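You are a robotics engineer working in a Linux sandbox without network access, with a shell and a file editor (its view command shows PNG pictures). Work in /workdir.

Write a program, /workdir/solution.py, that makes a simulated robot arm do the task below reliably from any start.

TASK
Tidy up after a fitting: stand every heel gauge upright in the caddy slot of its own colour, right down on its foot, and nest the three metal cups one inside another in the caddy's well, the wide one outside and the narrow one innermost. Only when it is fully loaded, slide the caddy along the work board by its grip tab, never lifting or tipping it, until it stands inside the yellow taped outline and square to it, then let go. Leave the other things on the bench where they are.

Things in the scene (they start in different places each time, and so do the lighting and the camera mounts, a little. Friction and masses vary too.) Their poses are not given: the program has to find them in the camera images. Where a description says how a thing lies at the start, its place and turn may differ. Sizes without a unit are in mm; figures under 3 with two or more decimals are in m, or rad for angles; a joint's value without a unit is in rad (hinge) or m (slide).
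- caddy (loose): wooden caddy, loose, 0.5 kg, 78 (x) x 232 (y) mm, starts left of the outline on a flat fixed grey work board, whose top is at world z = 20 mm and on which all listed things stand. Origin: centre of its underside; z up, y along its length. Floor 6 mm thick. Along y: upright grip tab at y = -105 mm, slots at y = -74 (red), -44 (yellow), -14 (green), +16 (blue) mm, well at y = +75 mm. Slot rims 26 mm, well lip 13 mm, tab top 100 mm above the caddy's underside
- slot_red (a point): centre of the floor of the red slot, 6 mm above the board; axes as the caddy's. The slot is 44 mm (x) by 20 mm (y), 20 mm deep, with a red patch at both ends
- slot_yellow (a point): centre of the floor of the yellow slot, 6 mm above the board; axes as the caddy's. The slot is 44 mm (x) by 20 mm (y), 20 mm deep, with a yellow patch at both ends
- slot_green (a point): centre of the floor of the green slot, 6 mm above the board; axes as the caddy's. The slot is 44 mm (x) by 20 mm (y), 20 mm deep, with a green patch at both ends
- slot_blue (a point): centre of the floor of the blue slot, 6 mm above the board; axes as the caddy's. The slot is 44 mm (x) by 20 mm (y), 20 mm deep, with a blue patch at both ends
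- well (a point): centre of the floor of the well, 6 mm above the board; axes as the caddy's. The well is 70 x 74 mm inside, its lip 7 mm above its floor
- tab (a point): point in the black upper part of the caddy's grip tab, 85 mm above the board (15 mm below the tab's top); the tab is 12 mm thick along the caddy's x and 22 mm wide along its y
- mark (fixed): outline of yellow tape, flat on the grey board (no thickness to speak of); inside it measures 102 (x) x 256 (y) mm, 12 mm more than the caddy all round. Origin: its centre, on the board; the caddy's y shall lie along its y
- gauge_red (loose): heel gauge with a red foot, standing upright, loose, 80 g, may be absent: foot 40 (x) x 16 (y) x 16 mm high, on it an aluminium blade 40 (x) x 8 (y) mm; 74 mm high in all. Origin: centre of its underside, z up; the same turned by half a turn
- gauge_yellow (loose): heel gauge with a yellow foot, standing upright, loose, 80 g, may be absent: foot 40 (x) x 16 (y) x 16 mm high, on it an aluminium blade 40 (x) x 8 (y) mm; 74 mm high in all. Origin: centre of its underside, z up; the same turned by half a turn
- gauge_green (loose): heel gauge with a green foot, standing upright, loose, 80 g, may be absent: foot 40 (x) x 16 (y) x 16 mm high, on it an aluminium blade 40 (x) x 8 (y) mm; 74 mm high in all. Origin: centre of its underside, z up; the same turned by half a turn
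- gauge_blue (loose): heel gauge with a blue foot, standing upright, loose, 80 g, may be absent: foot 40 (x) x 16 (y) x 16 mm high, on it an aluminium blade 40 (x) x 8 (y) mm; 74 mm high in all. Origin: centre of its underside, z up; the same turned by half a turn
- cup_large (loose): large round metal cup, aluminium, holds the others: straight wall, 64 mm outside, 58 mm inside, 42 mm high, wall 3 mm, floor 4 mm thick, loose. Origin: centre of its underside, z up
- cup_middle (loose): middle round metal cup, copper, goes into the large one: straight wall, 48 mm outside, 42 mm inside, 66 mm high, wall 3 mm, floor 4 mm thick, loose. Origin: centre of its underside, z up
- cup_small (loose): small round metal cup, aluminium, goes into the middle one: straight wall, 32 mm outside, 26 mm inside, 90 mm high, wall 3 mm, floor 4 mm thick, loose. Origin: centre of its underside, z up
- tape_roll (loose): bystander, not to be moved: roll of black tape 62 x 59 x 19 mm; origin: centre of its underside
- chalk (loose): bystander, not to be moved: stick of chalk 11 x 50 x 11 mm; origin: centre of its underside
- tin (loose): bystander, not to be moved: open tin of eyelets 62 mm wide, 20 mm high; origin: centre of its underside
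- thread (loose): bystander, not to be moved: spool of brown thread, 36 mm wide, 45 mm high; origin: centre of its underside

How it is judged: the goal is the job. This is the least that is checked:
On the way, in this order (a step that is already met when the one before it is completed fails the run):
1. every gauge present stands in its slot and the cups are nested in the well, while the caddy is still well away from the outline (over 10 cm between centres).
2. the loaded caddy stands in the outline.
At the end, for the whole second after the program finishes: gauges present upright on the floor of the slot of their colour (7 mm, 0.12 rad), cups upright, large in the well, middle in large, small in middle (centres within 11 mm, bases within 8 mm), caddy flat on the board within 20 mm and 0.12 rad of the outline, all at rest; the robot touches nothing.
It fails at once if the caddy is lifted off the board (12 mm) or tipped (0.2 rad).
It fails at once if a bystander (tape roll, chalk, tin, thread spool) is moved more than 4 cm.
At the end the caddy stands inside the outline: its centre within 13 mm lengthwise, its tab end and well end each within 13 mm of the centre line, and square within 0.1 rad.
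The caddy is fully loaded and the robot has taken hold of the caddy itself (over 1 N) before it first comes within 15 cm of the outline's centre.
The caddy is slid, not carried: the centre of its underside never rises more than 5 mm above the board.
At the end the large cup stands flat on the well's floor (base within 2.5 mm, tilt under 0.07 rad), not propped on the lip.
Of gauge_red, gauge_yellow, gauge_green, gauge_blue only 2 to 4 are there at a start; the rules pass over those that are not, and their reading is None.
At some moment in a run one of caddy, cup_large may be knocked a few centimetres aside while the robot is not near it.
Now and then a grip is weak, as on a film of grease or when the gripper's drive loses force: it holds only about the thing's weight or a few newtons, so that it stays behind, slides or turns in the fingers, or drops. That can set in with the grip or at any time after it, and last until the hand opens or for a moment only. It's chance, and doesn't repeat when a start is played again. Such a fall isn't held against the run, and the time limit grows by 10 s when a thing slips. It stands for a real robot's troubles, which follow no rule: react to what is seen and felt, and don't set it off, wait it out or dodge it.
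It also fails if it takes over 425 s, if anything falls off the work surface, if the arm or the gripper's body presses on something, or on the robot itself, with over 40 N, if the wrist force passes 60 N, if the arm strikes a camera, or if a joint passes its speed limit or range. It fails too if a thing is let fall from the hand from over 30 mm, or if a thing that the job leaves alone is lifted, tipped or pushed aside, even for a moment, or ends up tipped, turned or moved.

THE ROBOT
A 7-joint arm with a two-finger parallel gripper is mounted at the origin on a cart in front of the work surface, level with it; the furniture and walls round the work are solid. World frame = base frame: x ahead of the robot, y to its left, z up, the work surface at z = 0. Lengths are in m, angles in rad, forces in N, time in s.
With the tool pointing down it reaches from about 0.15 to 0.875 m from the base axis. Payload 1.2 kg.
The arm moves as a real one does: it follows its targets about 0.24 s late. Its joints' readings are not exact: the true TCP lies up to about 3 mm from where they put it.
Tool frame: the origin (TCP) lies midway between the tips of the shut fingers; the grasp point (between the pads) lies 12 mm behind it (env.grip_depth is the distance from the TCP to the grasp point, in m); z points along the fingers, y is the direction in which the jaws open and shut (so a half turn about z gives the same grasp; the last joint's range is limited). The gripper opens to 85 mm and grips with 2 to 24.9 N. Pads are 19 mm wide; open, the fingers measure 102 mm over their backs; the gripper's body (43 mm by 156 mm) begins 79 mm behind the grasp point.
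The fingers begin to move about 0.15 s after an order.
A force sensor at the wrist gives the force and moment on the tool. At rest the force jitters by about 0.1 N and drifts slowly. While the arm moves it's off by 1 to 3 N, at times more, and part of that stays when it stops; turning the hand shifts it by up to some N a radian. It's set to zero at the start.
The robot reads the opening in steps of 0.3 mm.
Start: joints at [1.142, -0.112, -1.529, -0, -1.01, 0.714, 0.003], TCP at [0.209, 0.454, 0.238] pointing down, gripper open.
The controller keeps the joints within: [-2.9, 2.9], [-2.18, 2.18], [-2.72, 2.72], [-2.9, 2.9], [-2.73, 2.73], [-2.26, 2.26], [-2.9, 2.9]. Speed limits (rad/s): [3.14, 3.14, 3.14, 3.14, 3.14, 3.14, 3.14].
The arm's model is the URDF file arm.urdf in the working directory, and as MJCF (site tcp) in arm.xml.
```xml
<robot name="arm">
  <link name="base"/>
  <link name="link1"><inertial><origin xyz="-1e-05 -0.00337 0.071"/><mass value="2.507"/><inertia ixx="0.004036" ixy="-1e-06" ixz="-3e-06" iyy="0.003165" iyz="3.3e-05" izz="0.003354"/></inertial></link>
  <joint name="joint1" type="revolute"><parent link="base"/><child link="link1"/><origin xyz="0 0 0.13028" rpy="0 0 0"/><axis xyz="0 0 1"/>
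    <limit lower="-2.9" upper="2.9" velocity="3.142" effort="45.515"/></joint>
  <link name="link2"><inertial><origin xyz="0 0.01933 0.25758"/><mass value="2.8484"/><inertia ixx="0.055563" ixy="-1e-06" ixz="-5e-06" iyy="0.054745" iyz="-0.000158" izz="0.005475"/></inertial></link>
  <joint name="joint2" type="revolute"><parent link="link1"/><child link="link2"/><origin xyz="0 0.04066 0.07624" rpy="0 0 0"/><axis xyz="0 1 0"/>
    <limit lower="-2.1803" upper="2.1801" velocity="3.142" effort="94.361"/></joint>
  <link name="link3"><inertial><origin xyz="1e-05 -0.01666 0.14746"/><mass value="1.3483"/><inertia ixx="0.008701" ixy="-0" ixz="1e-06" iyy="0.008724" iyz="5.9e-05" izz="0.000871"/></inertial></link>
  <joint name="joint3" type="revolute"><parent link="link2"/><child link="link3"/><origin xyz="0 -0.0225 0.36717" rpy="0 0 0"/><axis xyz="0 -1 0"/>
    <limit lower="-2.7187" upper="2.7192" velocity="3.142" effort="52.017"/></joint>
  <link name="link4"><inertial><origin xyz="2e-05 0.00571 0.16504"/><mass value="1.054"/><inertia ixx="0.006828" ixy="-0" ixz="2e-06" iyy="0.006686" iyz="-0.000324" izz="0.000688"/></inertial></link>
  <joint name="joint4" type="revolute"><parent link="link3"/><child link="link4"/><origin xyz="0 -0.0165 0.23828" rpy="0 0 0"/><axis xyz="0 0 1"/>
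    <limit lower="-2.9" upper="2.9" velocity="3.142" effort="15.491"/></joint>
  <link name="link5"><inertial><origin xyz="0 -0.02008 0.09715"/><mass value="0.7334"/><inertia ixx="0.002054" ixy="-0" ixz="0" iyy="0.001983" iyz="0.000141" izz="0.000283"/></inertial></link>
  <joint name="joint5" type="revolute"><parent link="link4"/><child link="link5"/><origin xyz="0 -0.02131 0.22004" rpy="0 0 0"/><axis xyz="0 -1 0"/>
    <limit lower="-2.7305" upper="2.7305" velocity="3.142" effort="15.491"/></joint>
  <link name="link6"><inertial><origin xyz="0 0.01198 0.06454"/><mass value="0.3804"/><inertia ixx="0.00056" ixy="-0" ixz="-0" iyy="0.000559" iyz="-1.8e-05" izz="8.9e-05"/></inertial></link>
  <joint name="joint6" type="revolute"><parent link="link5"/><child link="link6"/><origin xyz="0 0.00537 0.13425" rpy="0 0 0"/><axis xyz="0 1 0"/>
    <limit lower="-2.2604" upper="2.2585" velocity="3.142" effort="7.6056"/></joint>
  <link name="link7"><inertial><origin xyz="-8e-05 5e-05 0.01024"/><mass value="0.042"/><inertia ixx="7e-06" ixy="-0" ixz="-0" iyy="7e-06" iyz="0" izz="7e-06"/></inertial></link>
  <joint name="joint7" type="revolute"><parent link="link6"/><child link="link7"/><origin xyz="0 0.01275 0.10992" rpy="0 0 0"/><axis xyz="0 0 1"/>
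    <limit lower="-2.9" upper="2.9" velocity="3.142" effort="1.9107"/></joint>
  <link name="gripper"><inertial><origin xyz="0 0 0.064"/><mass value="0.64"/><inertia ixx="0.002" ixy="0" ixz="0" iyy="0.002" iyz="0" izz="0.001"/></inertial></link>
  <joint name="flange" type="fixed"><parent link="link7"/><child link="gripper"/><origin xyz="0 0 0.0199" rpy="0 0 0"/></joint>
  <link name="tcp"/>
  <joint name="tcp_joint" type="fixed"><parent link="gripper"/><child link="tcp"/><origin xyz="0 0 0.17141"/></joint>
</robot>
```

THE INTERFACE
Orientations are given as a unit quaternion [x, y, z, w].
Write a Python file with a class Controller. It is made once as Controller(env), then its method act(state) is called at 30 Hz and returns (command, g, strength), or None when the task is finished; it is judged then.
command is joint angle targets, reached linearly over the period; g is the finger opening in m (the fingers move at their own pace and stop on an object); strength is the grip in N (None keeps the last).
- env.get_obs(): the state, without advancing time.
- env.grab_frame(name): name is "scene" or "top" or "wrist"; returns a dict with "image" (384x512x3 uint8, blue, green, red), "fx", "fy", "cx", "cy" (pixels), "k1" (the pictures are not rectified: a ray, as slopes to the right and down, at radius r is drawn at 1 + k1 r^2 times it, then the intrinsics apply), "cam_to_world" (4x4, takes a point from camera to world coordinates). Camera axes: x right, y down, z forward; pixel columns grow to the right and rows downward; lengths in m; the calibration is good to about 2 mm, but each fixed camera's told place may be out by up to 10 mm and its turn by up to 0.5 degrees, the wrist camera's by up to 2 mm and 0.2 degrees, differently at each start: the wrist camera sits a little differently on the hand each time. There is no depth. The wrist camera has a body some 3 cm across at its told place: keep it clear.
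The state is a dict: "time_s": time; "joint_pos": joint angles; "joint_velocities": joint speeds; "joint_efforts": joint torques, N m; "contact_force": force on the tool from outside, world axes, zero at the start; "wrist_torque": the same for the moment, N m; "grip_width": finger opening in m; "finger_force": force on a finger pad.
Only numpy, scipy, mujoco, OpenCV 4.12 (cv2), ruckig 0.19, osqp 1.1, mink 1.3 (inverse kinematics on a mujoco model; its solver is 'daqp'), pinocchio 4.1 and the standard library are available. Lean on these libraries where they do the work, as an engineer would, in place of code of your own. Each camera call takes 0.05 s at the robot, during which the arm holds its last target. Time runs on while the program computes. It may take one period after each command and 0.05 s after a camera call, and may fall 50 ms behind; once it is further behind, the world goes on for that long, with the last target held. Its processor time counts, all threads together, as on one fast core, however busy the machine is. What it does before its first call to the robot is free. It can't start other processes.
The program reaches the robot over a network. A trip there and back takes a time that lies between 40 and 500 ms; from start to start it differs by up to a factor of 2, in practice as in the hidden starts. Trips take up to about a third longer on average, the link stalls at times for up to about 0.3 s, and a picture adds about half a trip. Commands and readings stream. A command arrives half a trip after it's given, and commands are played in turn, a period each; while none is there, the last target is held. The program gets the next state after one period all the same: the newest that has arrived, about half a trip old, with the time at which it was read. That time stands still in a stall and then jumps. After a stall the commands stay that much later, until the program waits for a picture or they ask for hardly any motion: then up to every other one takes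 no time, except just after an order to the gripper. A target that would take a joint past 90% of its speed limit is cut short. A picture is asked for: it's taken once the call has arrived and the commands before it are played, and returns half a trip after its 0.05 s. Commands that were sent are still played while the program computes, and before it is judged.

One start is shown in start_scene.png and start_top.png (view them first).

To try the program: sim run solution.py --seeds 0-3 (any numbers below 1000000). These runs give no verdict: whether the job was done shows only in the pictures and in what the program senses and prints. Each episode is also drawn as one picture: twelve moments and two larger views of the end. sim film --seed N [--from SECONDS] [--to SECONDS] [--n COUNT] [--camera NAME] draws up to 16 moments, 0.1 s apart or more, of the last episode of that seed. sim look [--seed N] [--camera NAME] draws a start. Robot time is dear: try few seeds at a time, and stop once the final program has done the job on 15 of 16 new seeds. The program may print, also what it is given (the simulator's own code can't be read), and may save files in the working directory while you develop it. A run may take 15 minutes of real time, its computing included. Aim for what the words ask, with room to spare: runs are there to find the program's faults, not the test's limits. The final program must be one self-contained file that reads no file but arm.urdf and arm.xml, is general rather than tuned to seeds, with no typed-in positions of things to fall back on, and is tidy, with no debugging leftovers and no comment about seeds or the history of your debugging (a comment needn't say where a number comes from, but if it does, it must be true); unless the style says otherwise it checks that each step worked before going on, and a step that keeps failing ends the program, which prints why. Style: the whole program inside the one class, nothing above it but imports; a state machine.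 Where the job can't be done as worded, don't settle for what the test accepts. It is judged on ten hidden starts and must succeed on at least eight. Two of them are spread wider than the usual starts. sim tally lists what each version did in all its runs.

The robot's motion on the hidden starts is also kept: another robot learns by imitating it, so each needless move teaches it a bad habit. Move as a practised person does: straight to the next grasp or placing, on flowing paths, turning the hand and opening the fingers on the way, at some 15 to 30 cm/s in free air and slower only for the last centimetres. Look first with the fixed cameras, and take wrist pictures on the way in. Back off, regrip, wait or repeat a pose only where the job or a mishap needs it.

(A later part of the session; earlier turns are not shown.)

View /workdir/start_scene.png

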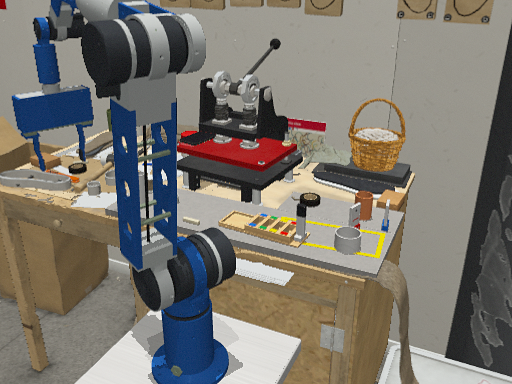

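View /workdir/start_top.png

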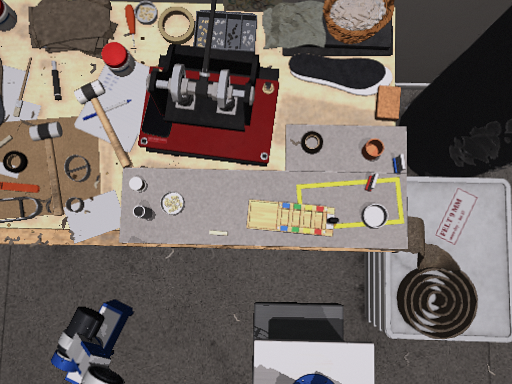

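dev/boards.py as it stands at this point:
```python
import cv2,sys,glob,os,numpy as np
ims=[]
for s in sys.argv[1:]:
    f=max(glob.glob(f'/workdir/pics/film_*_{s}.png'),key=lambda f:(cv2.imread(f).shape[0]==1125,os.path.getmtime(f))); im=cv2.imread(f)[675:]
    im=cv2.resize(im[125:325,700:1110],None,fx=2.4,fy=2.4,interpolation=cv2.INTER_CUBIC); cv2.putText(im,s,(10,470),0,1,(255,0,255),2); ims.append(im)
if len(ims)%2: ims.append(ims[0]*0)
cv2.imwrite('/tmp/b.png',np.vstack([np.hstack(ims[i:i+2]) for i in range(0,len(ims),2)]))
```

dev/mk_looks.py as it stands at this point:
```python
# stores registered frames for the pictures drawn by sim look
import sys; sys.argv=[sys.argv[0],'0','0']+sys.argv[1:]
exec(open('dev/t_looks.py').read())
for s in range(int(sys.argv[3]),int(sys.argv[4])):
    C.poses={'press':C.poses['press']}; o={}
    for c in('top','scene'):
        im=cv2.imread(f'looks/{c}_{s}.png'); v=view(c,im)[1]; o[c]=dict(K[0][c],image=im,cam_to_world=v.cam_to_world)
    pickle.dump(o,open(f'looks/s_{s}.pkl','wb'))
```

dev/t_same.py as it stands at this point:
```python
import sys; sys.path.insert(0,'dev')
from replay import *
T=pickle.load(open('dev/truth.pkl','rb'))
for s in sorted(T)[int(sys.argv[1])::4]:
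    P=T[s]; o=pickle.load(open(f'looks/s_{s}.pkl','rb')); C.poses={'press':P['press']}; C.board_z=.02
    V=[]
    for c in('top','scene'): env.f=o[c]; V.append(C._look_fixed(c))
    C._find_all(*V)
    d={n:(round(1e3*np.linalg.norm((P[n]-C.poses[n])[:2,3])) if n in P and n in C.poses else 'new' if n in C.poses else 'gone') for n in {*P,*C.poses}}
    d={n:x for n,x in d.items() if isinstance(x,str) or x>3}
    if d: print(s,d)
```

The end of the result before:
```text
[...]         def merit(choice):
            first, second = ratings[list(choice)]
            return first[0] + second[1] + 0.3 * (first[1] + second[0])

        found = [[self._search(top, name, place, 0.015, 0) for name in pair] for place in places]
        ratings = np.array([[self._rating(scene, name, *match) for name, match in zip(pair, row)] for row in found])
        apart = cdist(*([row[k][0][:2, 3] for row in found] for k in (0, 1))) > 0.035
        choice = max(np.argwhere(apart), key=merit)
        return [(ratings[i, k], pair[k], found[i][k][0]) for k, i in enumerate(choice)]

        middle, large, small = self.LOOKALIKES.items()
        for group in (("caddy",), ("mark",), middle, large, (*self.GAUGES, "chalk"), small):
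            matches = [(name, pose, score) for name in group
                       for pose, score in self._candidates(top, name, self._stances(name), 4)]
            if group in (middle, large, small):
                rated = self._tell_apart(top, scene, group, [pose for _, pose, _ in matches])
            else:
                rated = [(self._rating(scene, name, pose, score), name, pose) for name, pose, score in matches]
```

```bash
cd /workdir && cp solution.py dev/v9.py && sim run solution.py --seeds 140-143 | grep -v drawn && python dev/boards.py 140 141 142 143; sim tally | tail -1
```

View /tmp/b.png

```text
seed 140: ran (87.02 s, 3.08 s of it while the program computed)
  peaks (forces smoothed over 0.04 s; joint_speed as a share of its limit): {'wrist_N': 7.97, 'joint_speed': 0.39}
  printed:
    85.5 s: the caddy stands in the outline, within 2 mm, with cup_large, cup_middle, cup_small, gauge_red, gauge_yellow, gauge_green, gauge_blue
seed 141: ran (86.83 s, 3.08 s of it while the program computed)
  peaks (forces smoothed over 0.04 s; joint_speed as a share of its limit): {'wrist_N': 9.42, 'joint_speed': 0.39}
  printed:
    8.9 s: cup_large slipped out of the fingers
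    85.3 s: the caddy stands in the outline, within 3 mm, with cup_large, cup_middle, cup_small, gauge_red, gauge_yellow, gauge_green, gauge_blue
seed 142: ran (81.46 s, 2.99 s of it while the program computed)
  peaks (forces smoothed over 0.04 s; joint_speed as a share of its limit): {'wrist_N': 8.62, 'joint_speed': 0.4}
  printed:
    59.3 s: gauge_green or the caddy has shifted
    79.8 s: stopped: the caddy cannot reach the outline without pushing a bystander
seed 143: ran (89.2 s, 3.31 s of it while the program computed)
  peaks (forces smoothed over 0.04 s; joint_speed as a share of its limit): {'wrist_N': 25.1, 'joint_speed': 0.4}
  printed:
    32.3 s: cup_small caught on the rim
    32.7 s: cup_small has turned in the fingers
    43.4 s: cup_small or the caddy has shifted
    87.7 s: the caddy stands in the outline, within 2 mm, with cup_large, cup_middle, cup_small, gauge_red, gauge_green, gauge_blue
4 run
version 23, solution.py as it stands: 4 runs, on seeds 140-143; peak wrist force 25 N, highest fall 6 mm, largest shift of a thing to be left alone 0 mm
```

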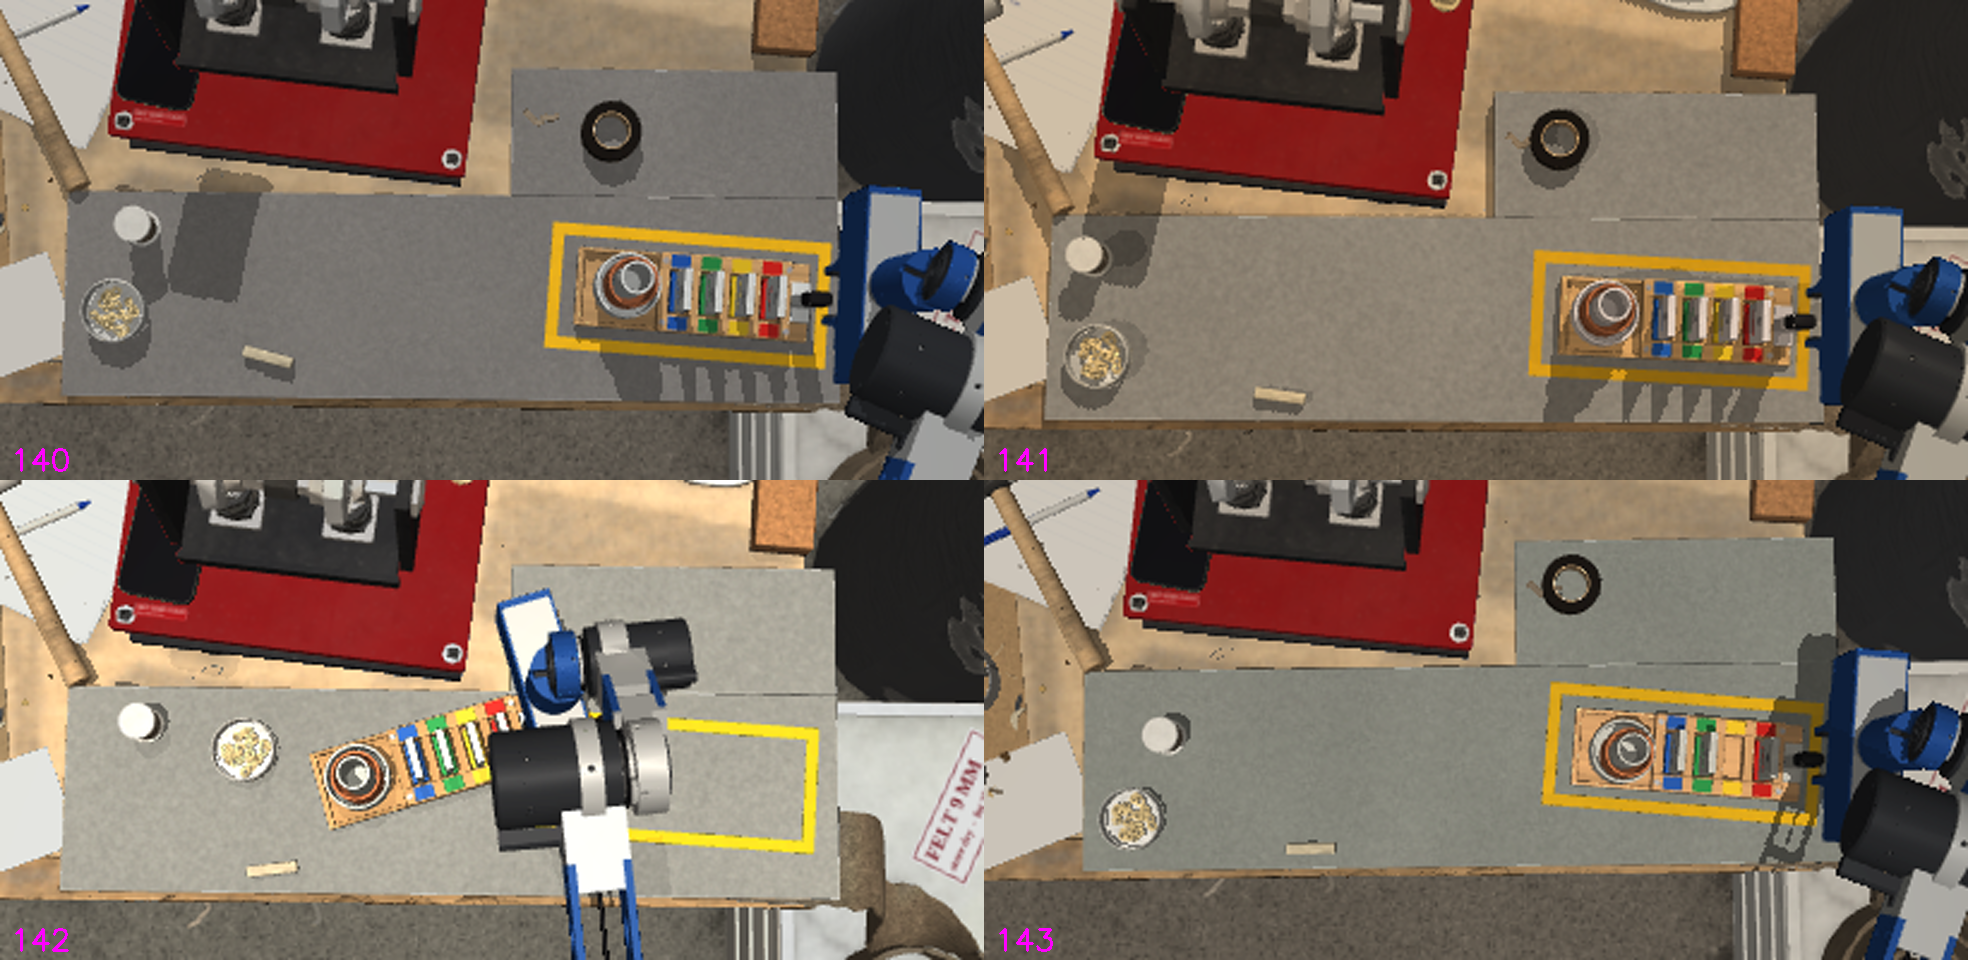

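```bash
cd /workdir && p=$(sim film --seed 142 --from 0 --to 70 --n 8 --camera top | sed 's/picture: //'); cp $p /tmp/c.png; p=$(sim film --seed 143 --from 29.3 --to 33 --n 16 --camera wrist | sed 's/picture: //'); cp $p /tmp/a.png; for c in top scene; do p=$(sim look --seed 142 --camera $c | sed 's/picture: //'); mv $p looks/${c}_142.png; done; python dev/mk_looks.py 142 143; python dev/t_both.py 0 'looks/s_142.pkl'; sed "s#s_4??#s_142#" dev/t_intr.py > /tmp/ti.py; python /tmp/ti.py 0
```

View /workdir/looks/o_142.png

View /tmp/a.png

```text
142 cad 70/21 mar 88/55 mid 91/ 0 rol 82/10 lar 63/30 tin 68/ 0 red 73/ 0 yel 64/19 gre 75/ 0 blu 73/19 cha 62/45 sma 76/25 thr 76/17 1.4s
-37 142 tape_roll [32. 67.] X dist 235
```

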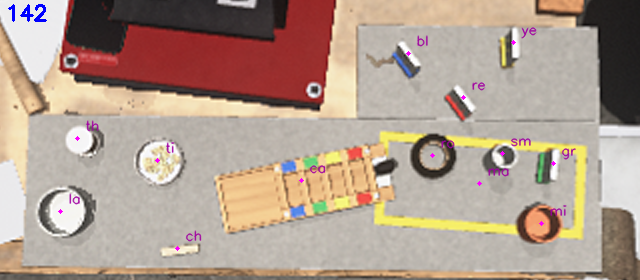

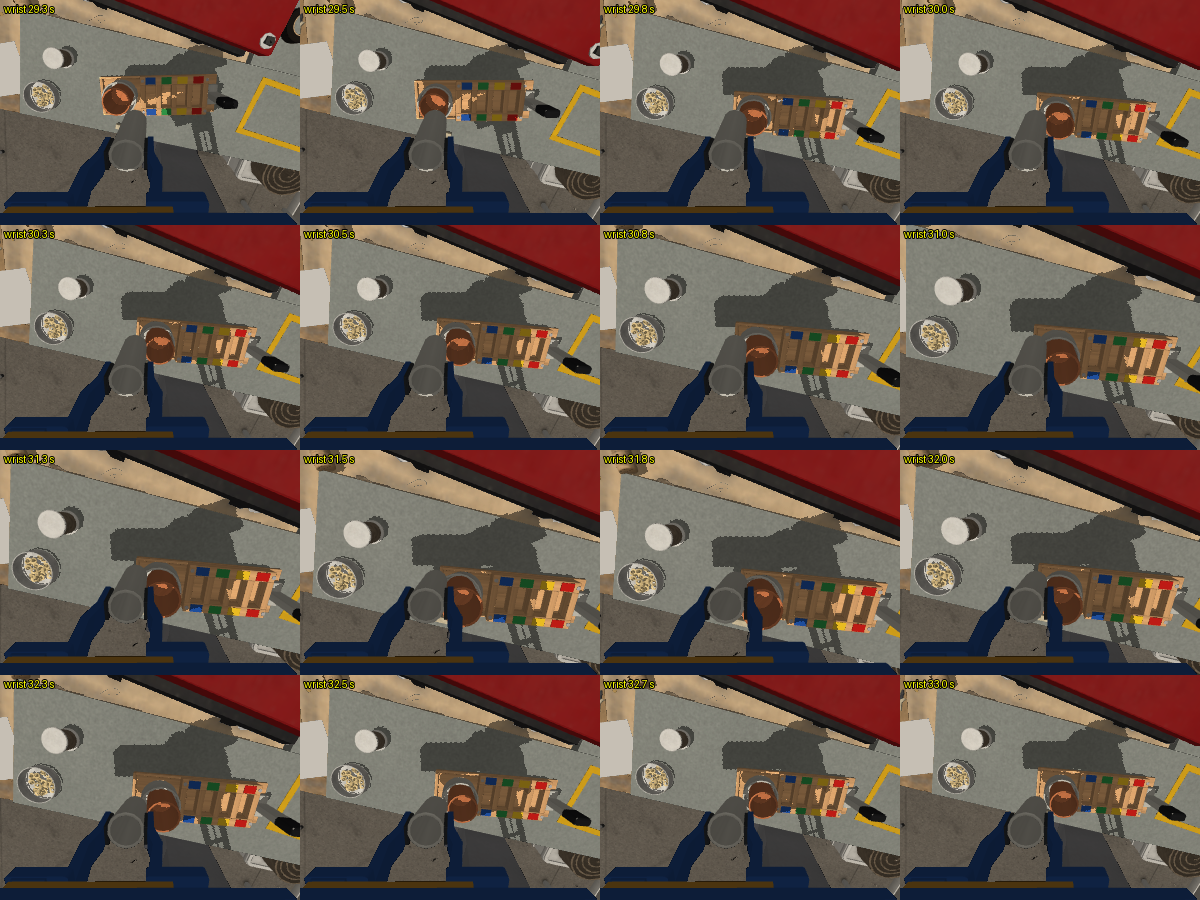

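```bash
cd /workdir && sim run solution.py --seeds 144-147 | grep -v drawn && python dev/boards.py 144 145 146 147; sim tally | tail -1
```

View /tmp/b.png

```text
seed 144: ran (95.6 s, 2.97 s of it while the program computed)
  peaks (forces smoothed over 0.04 s; joint_speed as a share of its limit): {'wrist_N': 8.63, 'joint_speed': 0.4}
  printed:
    72.2 s: gauge_blue slipped out of the fingers
    94.0 s: the caddy stands in the outline, within 3 mm, with cup_large, cup_middle, cup_small, gauge_red, gauge_yellow, gauge_green, gauge_blue
seed 145: ran (62.16 s, 2.86 s of it while the program computed)
  peaks (forces smoothed over 0.04 s; joint_speed as a share of its limit): {'wrist_N': 9.68, 'joint_speed': 0.5}
  printed:
    60.6 s: the caddy stands in the outline, within 4 mm, with cup_large, cup_middle, cup_small, gauge_green, gauge_blue
seed 146: ran (89.3 s, 2.98 s of it while the program computed)
  peaks (forces smoothed over 0.04 s; joint_speed as a share of its limit): {'wrist_N': 8.97, 'joint_speed': 0.39}
  printed:
    87.8 s: the caddy stands in the outline, within 4 mm, with cup_large, cup_middle, cup_small, gauge_red, gauge_yellow, gauge_green, gauge_blue
seed 147: ran (88.91 s, 3.32 s of it while the program computed)
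  peaks (forces smoothed over 0.04 s; joint_speed as a share of its limit): {'wrist_N': 7.88, 'joint_speed': 0.4}
  printed:
    62.2 s: gauge_green or the caddy has shifted
    87.4 s: the caddy stands in the outline, within 7 mm, with cup_large, cup_middle, cup_small, gauge_red, gauge_yellow, gauge_green, gauge_blue
4 run
version 23, solution.py as it stands: 8 runs, on seeds 140-147; peak wrist force 25 N, highest fall 6 mm, largest shift of a thing to be left alone 0 mm
```

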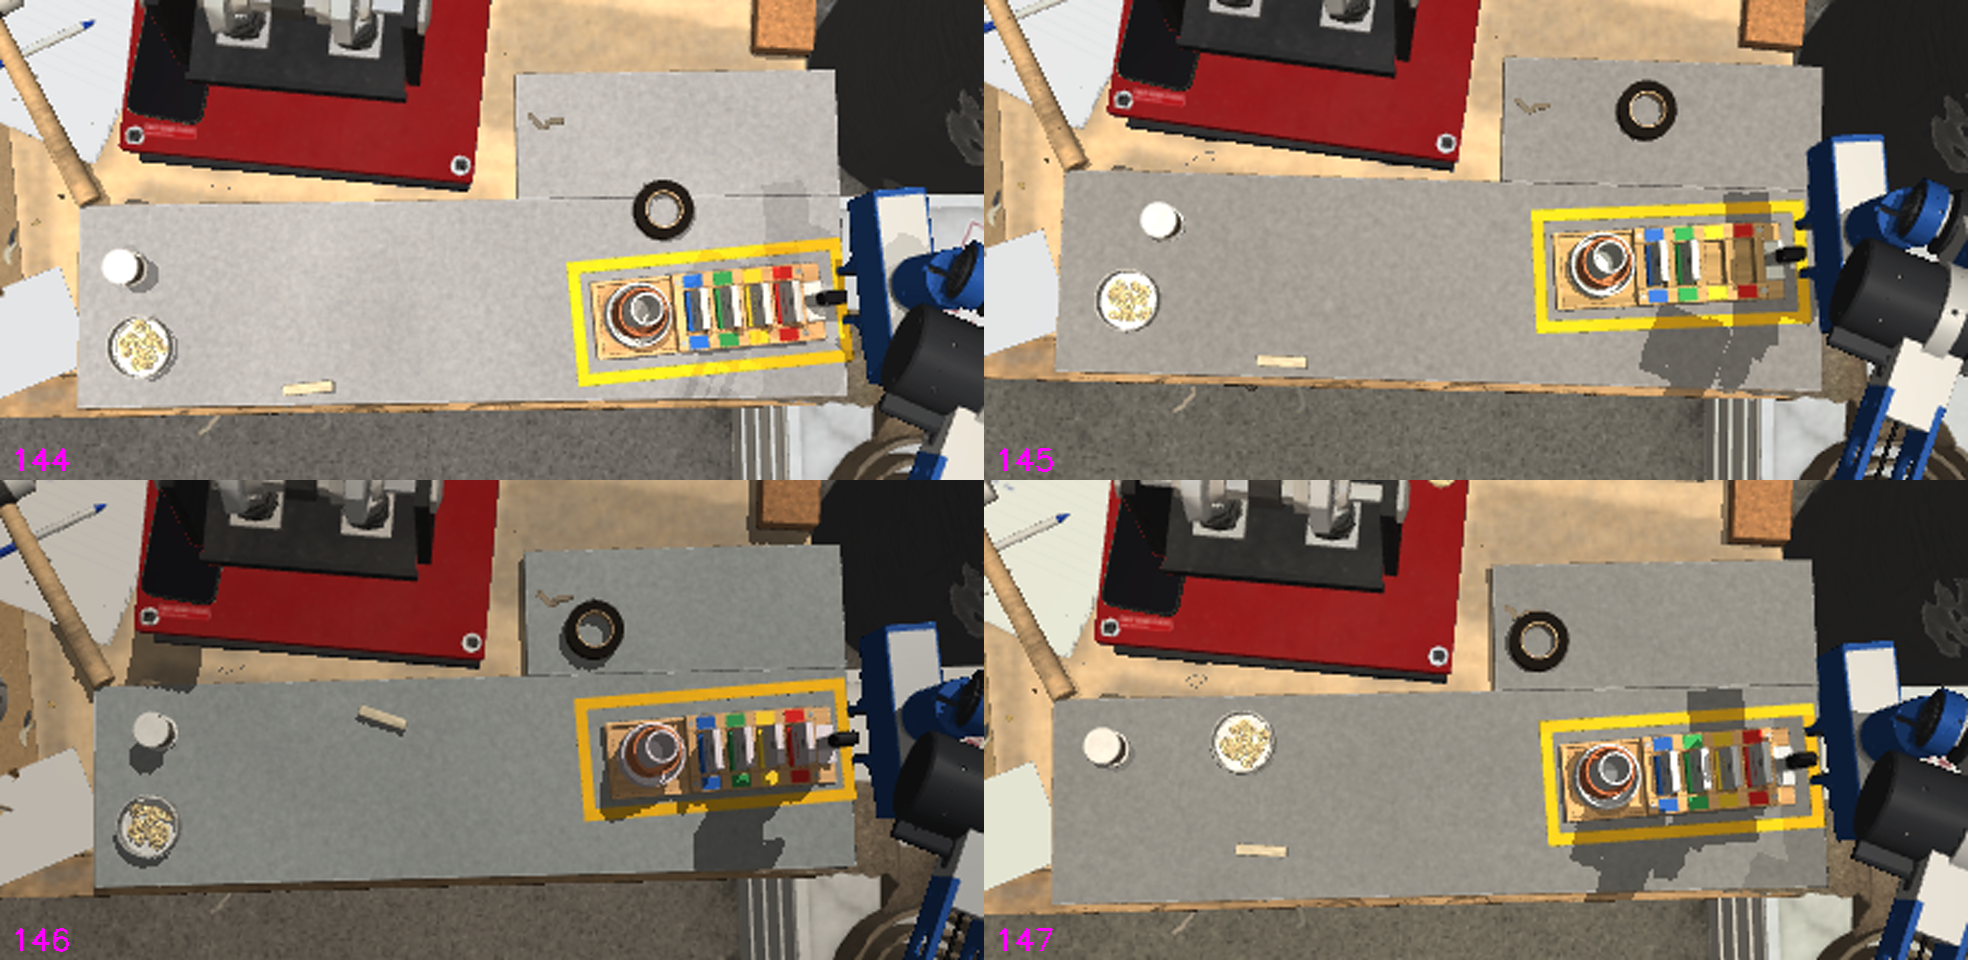

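```bash
cd /workdir && sim run solution.py --seeds 148-151 | grep -v drawn && python dev/boards.py 148 149 150 151; sim tally | tail -1
```

View /tmp/b.png

```text
seed 148: ran (64.28 s, 2.57 s of it while the program computed)
  peaks (forces smoothed over 0.04 s; joint_speed as a share of its limit): {'wrist_N': 8.35, 'joint_speed': 0.55}
  printed:
    62.8 s: the caddy stands in the outline, within 1 mm, with cup_large, cup_middle, cup_small, gauge_red, gauge_yellow
seed 149: ran (64.65 s, 2.82 s of it while the program computed)
  peaks (forces smoothed over 0.04 s; joint_speed as a share of its limit): {'wrist_N': 10.84, 'joint_speed': 0.39}
  printed:
    8.7 s: cup_large slipped out of the fingers
    49.5 s: gauge_blue or the caddy has shifted
    63.2 s: the caddy stands in the outline, within 6 mm, with cup_large, cup_middle, cup_small, gauge_yellow, gauge_blue
seed 150: ran (63.29 s, 2.73 s of it while the program computed)
  peaks (forces smoothed over 0.04 s; joint_speed as a share of its limit): {'wrist_N': 10.98, 'joint_speed': 0.39}
  printed:
    61.8 s: the caddy stands in the outline, within 5 mm, with cup_large, cup_middle, cup_small, gauge_green, gauge_blue
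seed 151: ran (82.96 s, 3.27 s of it while the program computed)
  peaks (forces smoothed over 0.04 s; joint_speed as a share of its limit): {'wrist_N': 6.38, 'joint_speed': 0.4}
  printed:
    29.5 s: cup_small or the caddy has shifted
    81.5 s: the caddy stands in the outline, within 2 mm, with cup_large, cup_middle, cup_small, gauge_red, gauge_yellow, gauge_green, gauge_blue
4 run
version 23, solution.py as it stands: 12 runs, on seeds 140-151; peak wrist force 25 N, highest fall 6 mm, largest shift of a thing to be left alone 0 mm
```

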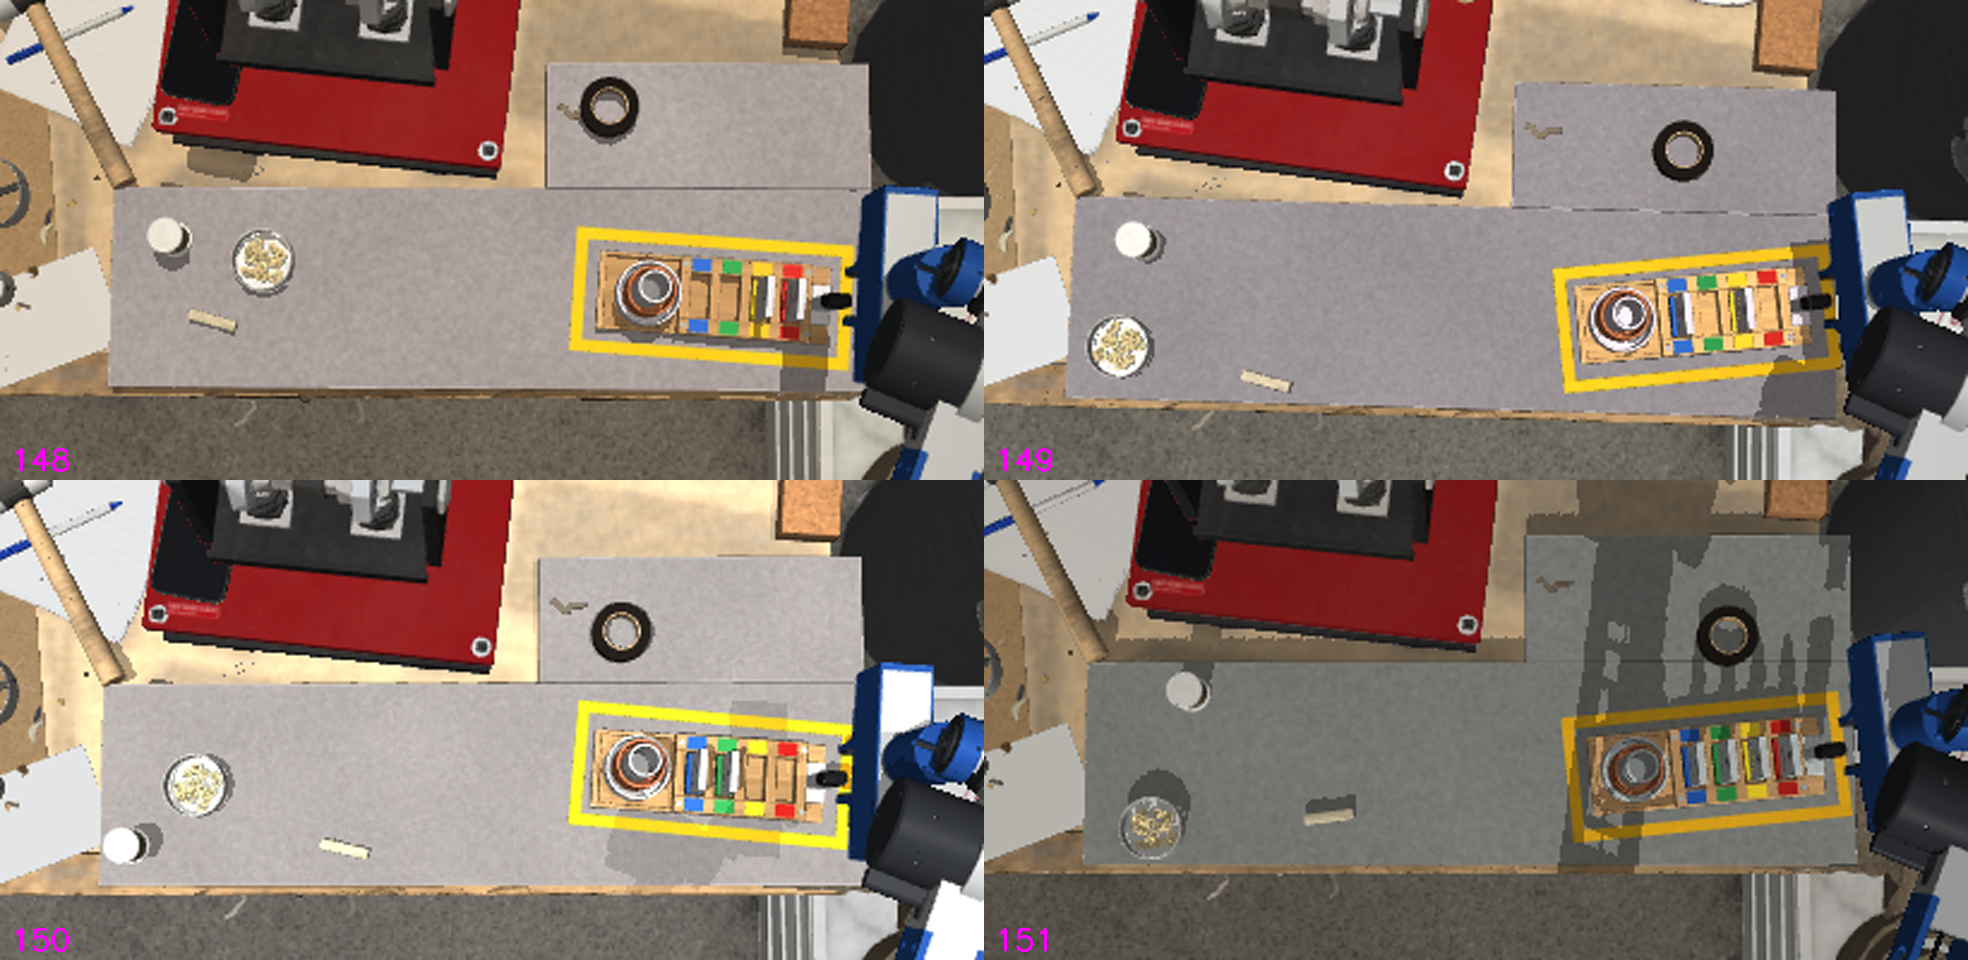

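```bash
cd /workdir && sim run solution.py --seeds 152-155 | grep -v drawn && python dev/boards.py 152 153 154 155; sim tally | tail -1; cmp solution.py dev/v9.py && echo unchanged
```

View /tmp/b.png

```text
seed 152: ran (77.46 s, 2.78 s of it while the program computed)
  peaks (forces smoothed over 0.04 s; joint_speed as a share of its limit): {'wrist_N': 10.63, 'joint_speed': 0.39}
  printed:
    75.9 s: the caddy stands in the outline, within 3 mm, with cup_large, cup_middle, cup_small, gauge_red, gauge_yellow, gauge_green
seed 153: ran (82.66 s, 2.97 s of it while the program computed)
  peaks (forces smoothed over 0.04 s; joint_speed as a share of its limit): {'wrist_N': 6.95, 'joint_speed': 0.4}
  printed:
    81.1 s: the caddy stands in the outline, within 2 mm, with cup_large, cup_middle, cup_small, gauge_red, gauge_yellow, gauge_blue
seed 154: ran (93.95 s, 3.48 s of it while the program computed)
  peaks (forces smoothed over 0.04 s; joint_speed as a share of its limit): {'wrist_N': 8.64, 'joint_speed': 0.4}
  printed:
    39.4 s: gauge_red slipped out of the fingers
    83.5 s: the tab slipped out of the fingers
    92.3 s: the caddy stands in the outline, within 2 mm, with cup_large, cup_middle, cup_small, gauge_red, gauge_yellow, gauge_green, gauge_blue
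seed 155: ran (81.3 s, 3.23 s of it while the program computed)
  peaks (forces smoothed over 0.04 s; joint_speed as a share of its limit): {'wrist_N': 8.61, 'joint_speed': 0.39}
  printed:
    79.8 s: the caddy stands in the outline, within 6 mm, with cup_large, cup_middle, cup_small, gauge_red, gauge_yellow, gauge_green, gauge_blue
4 run
version 23, solution.py as it stands: 16 runs, on seeds 140-155; peak wrist force 25 N, highest fall 6 mm, largest shift of a thing to be left alone 0 mm
unchanged
```

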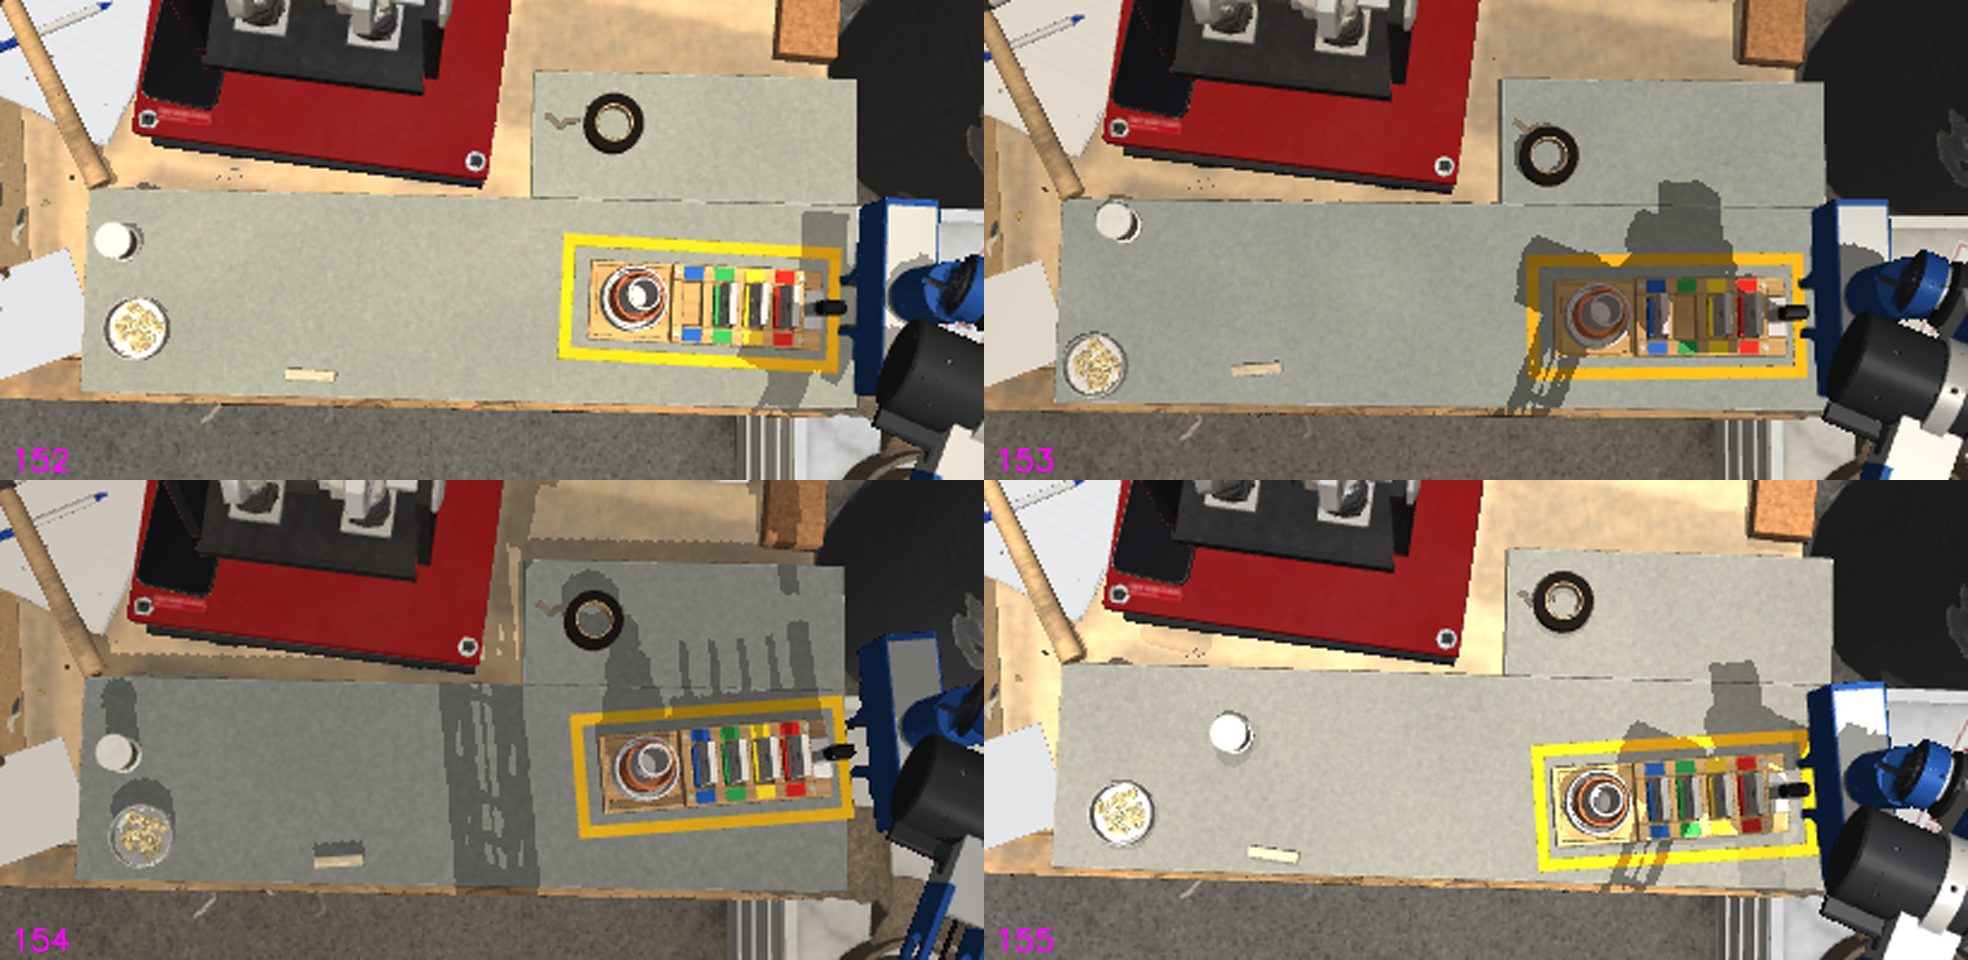

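```bash
cd /workdir && for s in $(seq 140 155); do for c in top scene; do p=$(sim look --seed $s --camera $c | sed 's/picture: //'); mv $p looks/${c}_$s.png; done; done; (for a in 140 144 148 152; do python dev/mk_looks.py $a $((a+4)) & done; wait); sed "s#s_4??#s_1[45]?#" dev/t_intr.py > /tmp/ti.py; (for a in 0 1 2 3; do python /tmp/ti.py $a & done; wait) | awk '{print $2,$NF}' | sort -k2 -n | tr '\n' ';'; echo; python - <<'E'
import pickle,numpy as np
T=pickle.load(open('dev/truth.pkl','rb'))
d=sorted((round(1e3*np.linalg.norm((P['caddy']-P['mark'])[:2,3])),s) for s,P in T.items()); print(len(T),d[:9])
E
```

```text
145 118;149 173;150 187;148 199;151 207;152 218;141 226;154 231;142 235;155 245;146 247;147 247;140 296;153 296;144 315;143 332;
154 [(112, '451'), (120, '19'), (131, '436'), (140, '301'), (140, '324'), (147, '455'), (150, '345'), (159, '306'), (165, '457')]
```

```bash
cd /workdir && a=$(sim film --seed 149 --from 44 --to 54 --n 4 --camera top | sed 's/picture: //'); b=$(sim film --seed 151 --from 24 --to 36 --n 4 --camera top | sed 's/picture: //'); python - <<E
import cv2,numpy as np
A=[cv2.imread(f) for f in ("$a","$b")]; print([x.shape for x in A]); cv2.imwrite('/tmp/a.png',np.vstack(A))
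E
```

View /tmp/a.png

```text
[(900, 1200, 3), (900, 1200, 3)]
```

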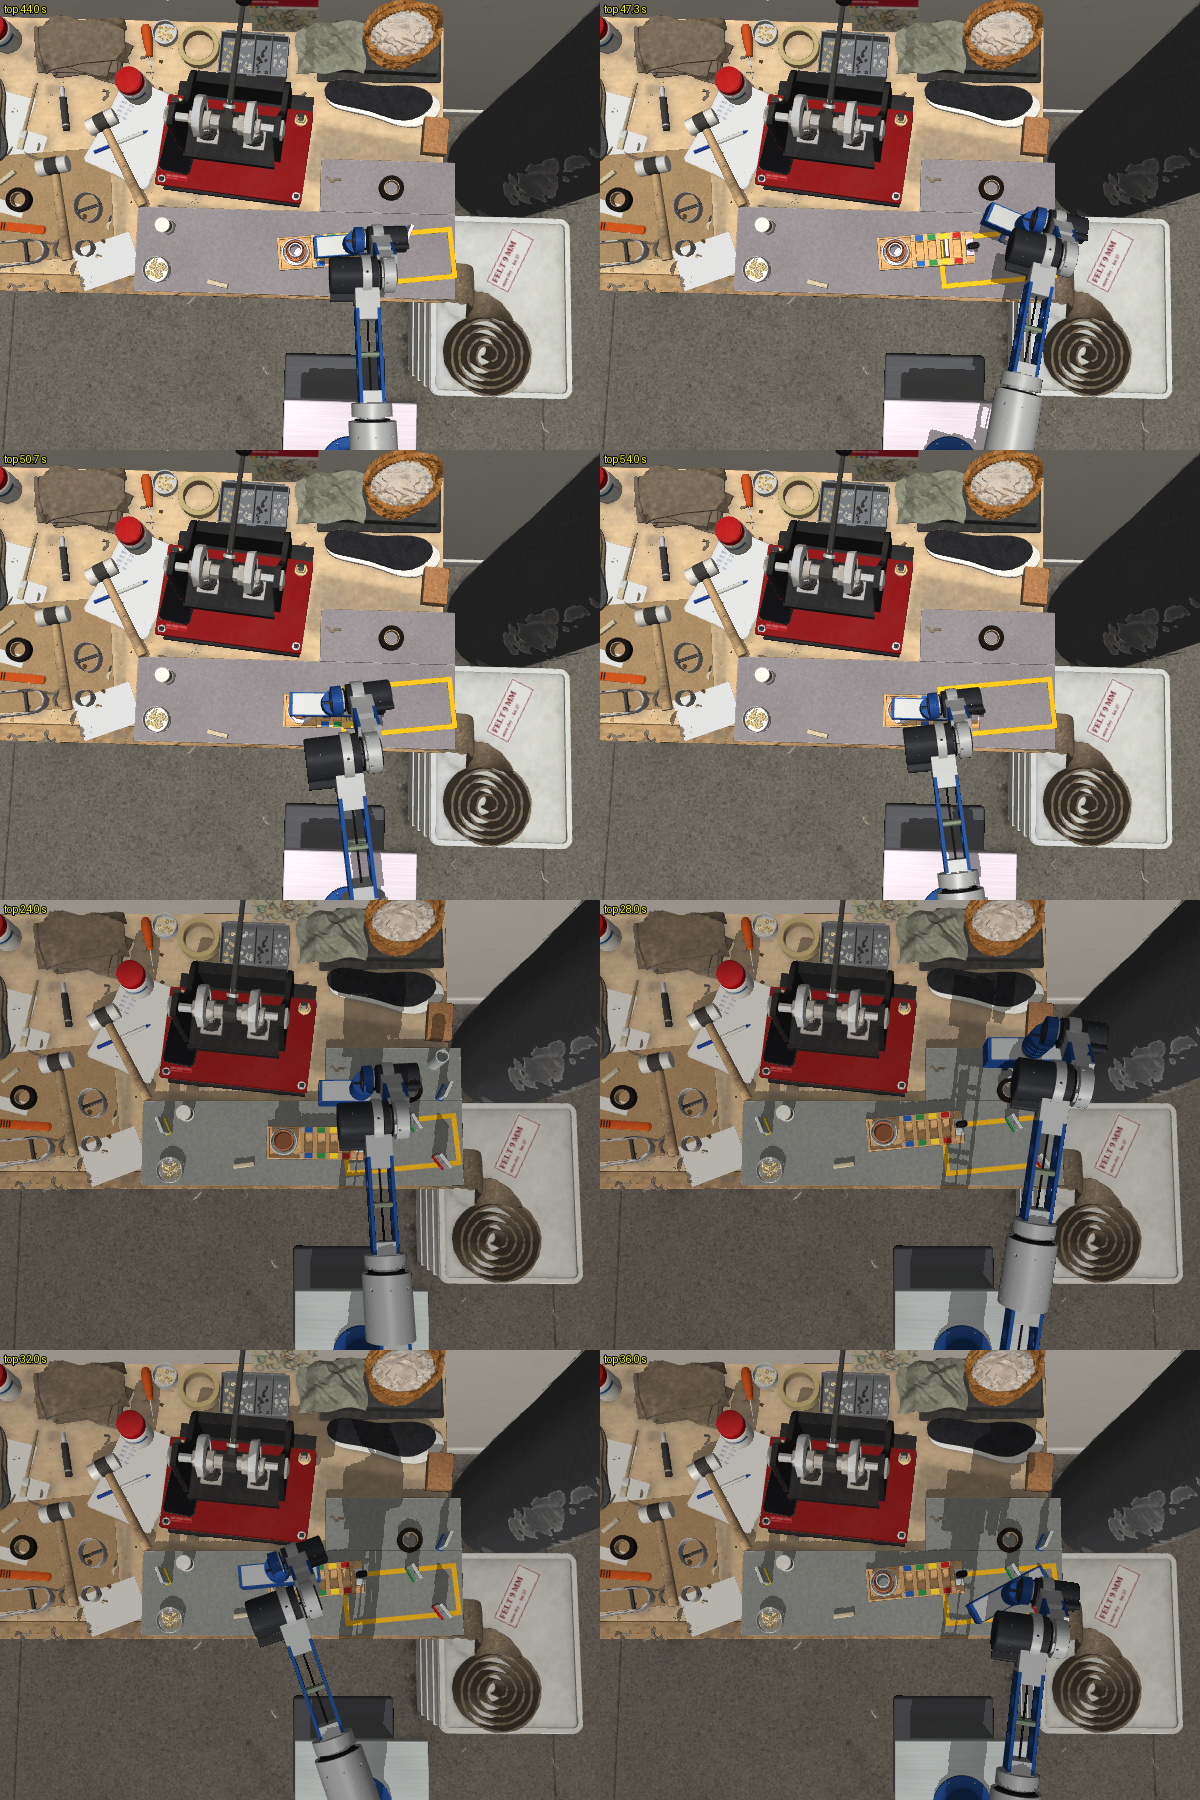

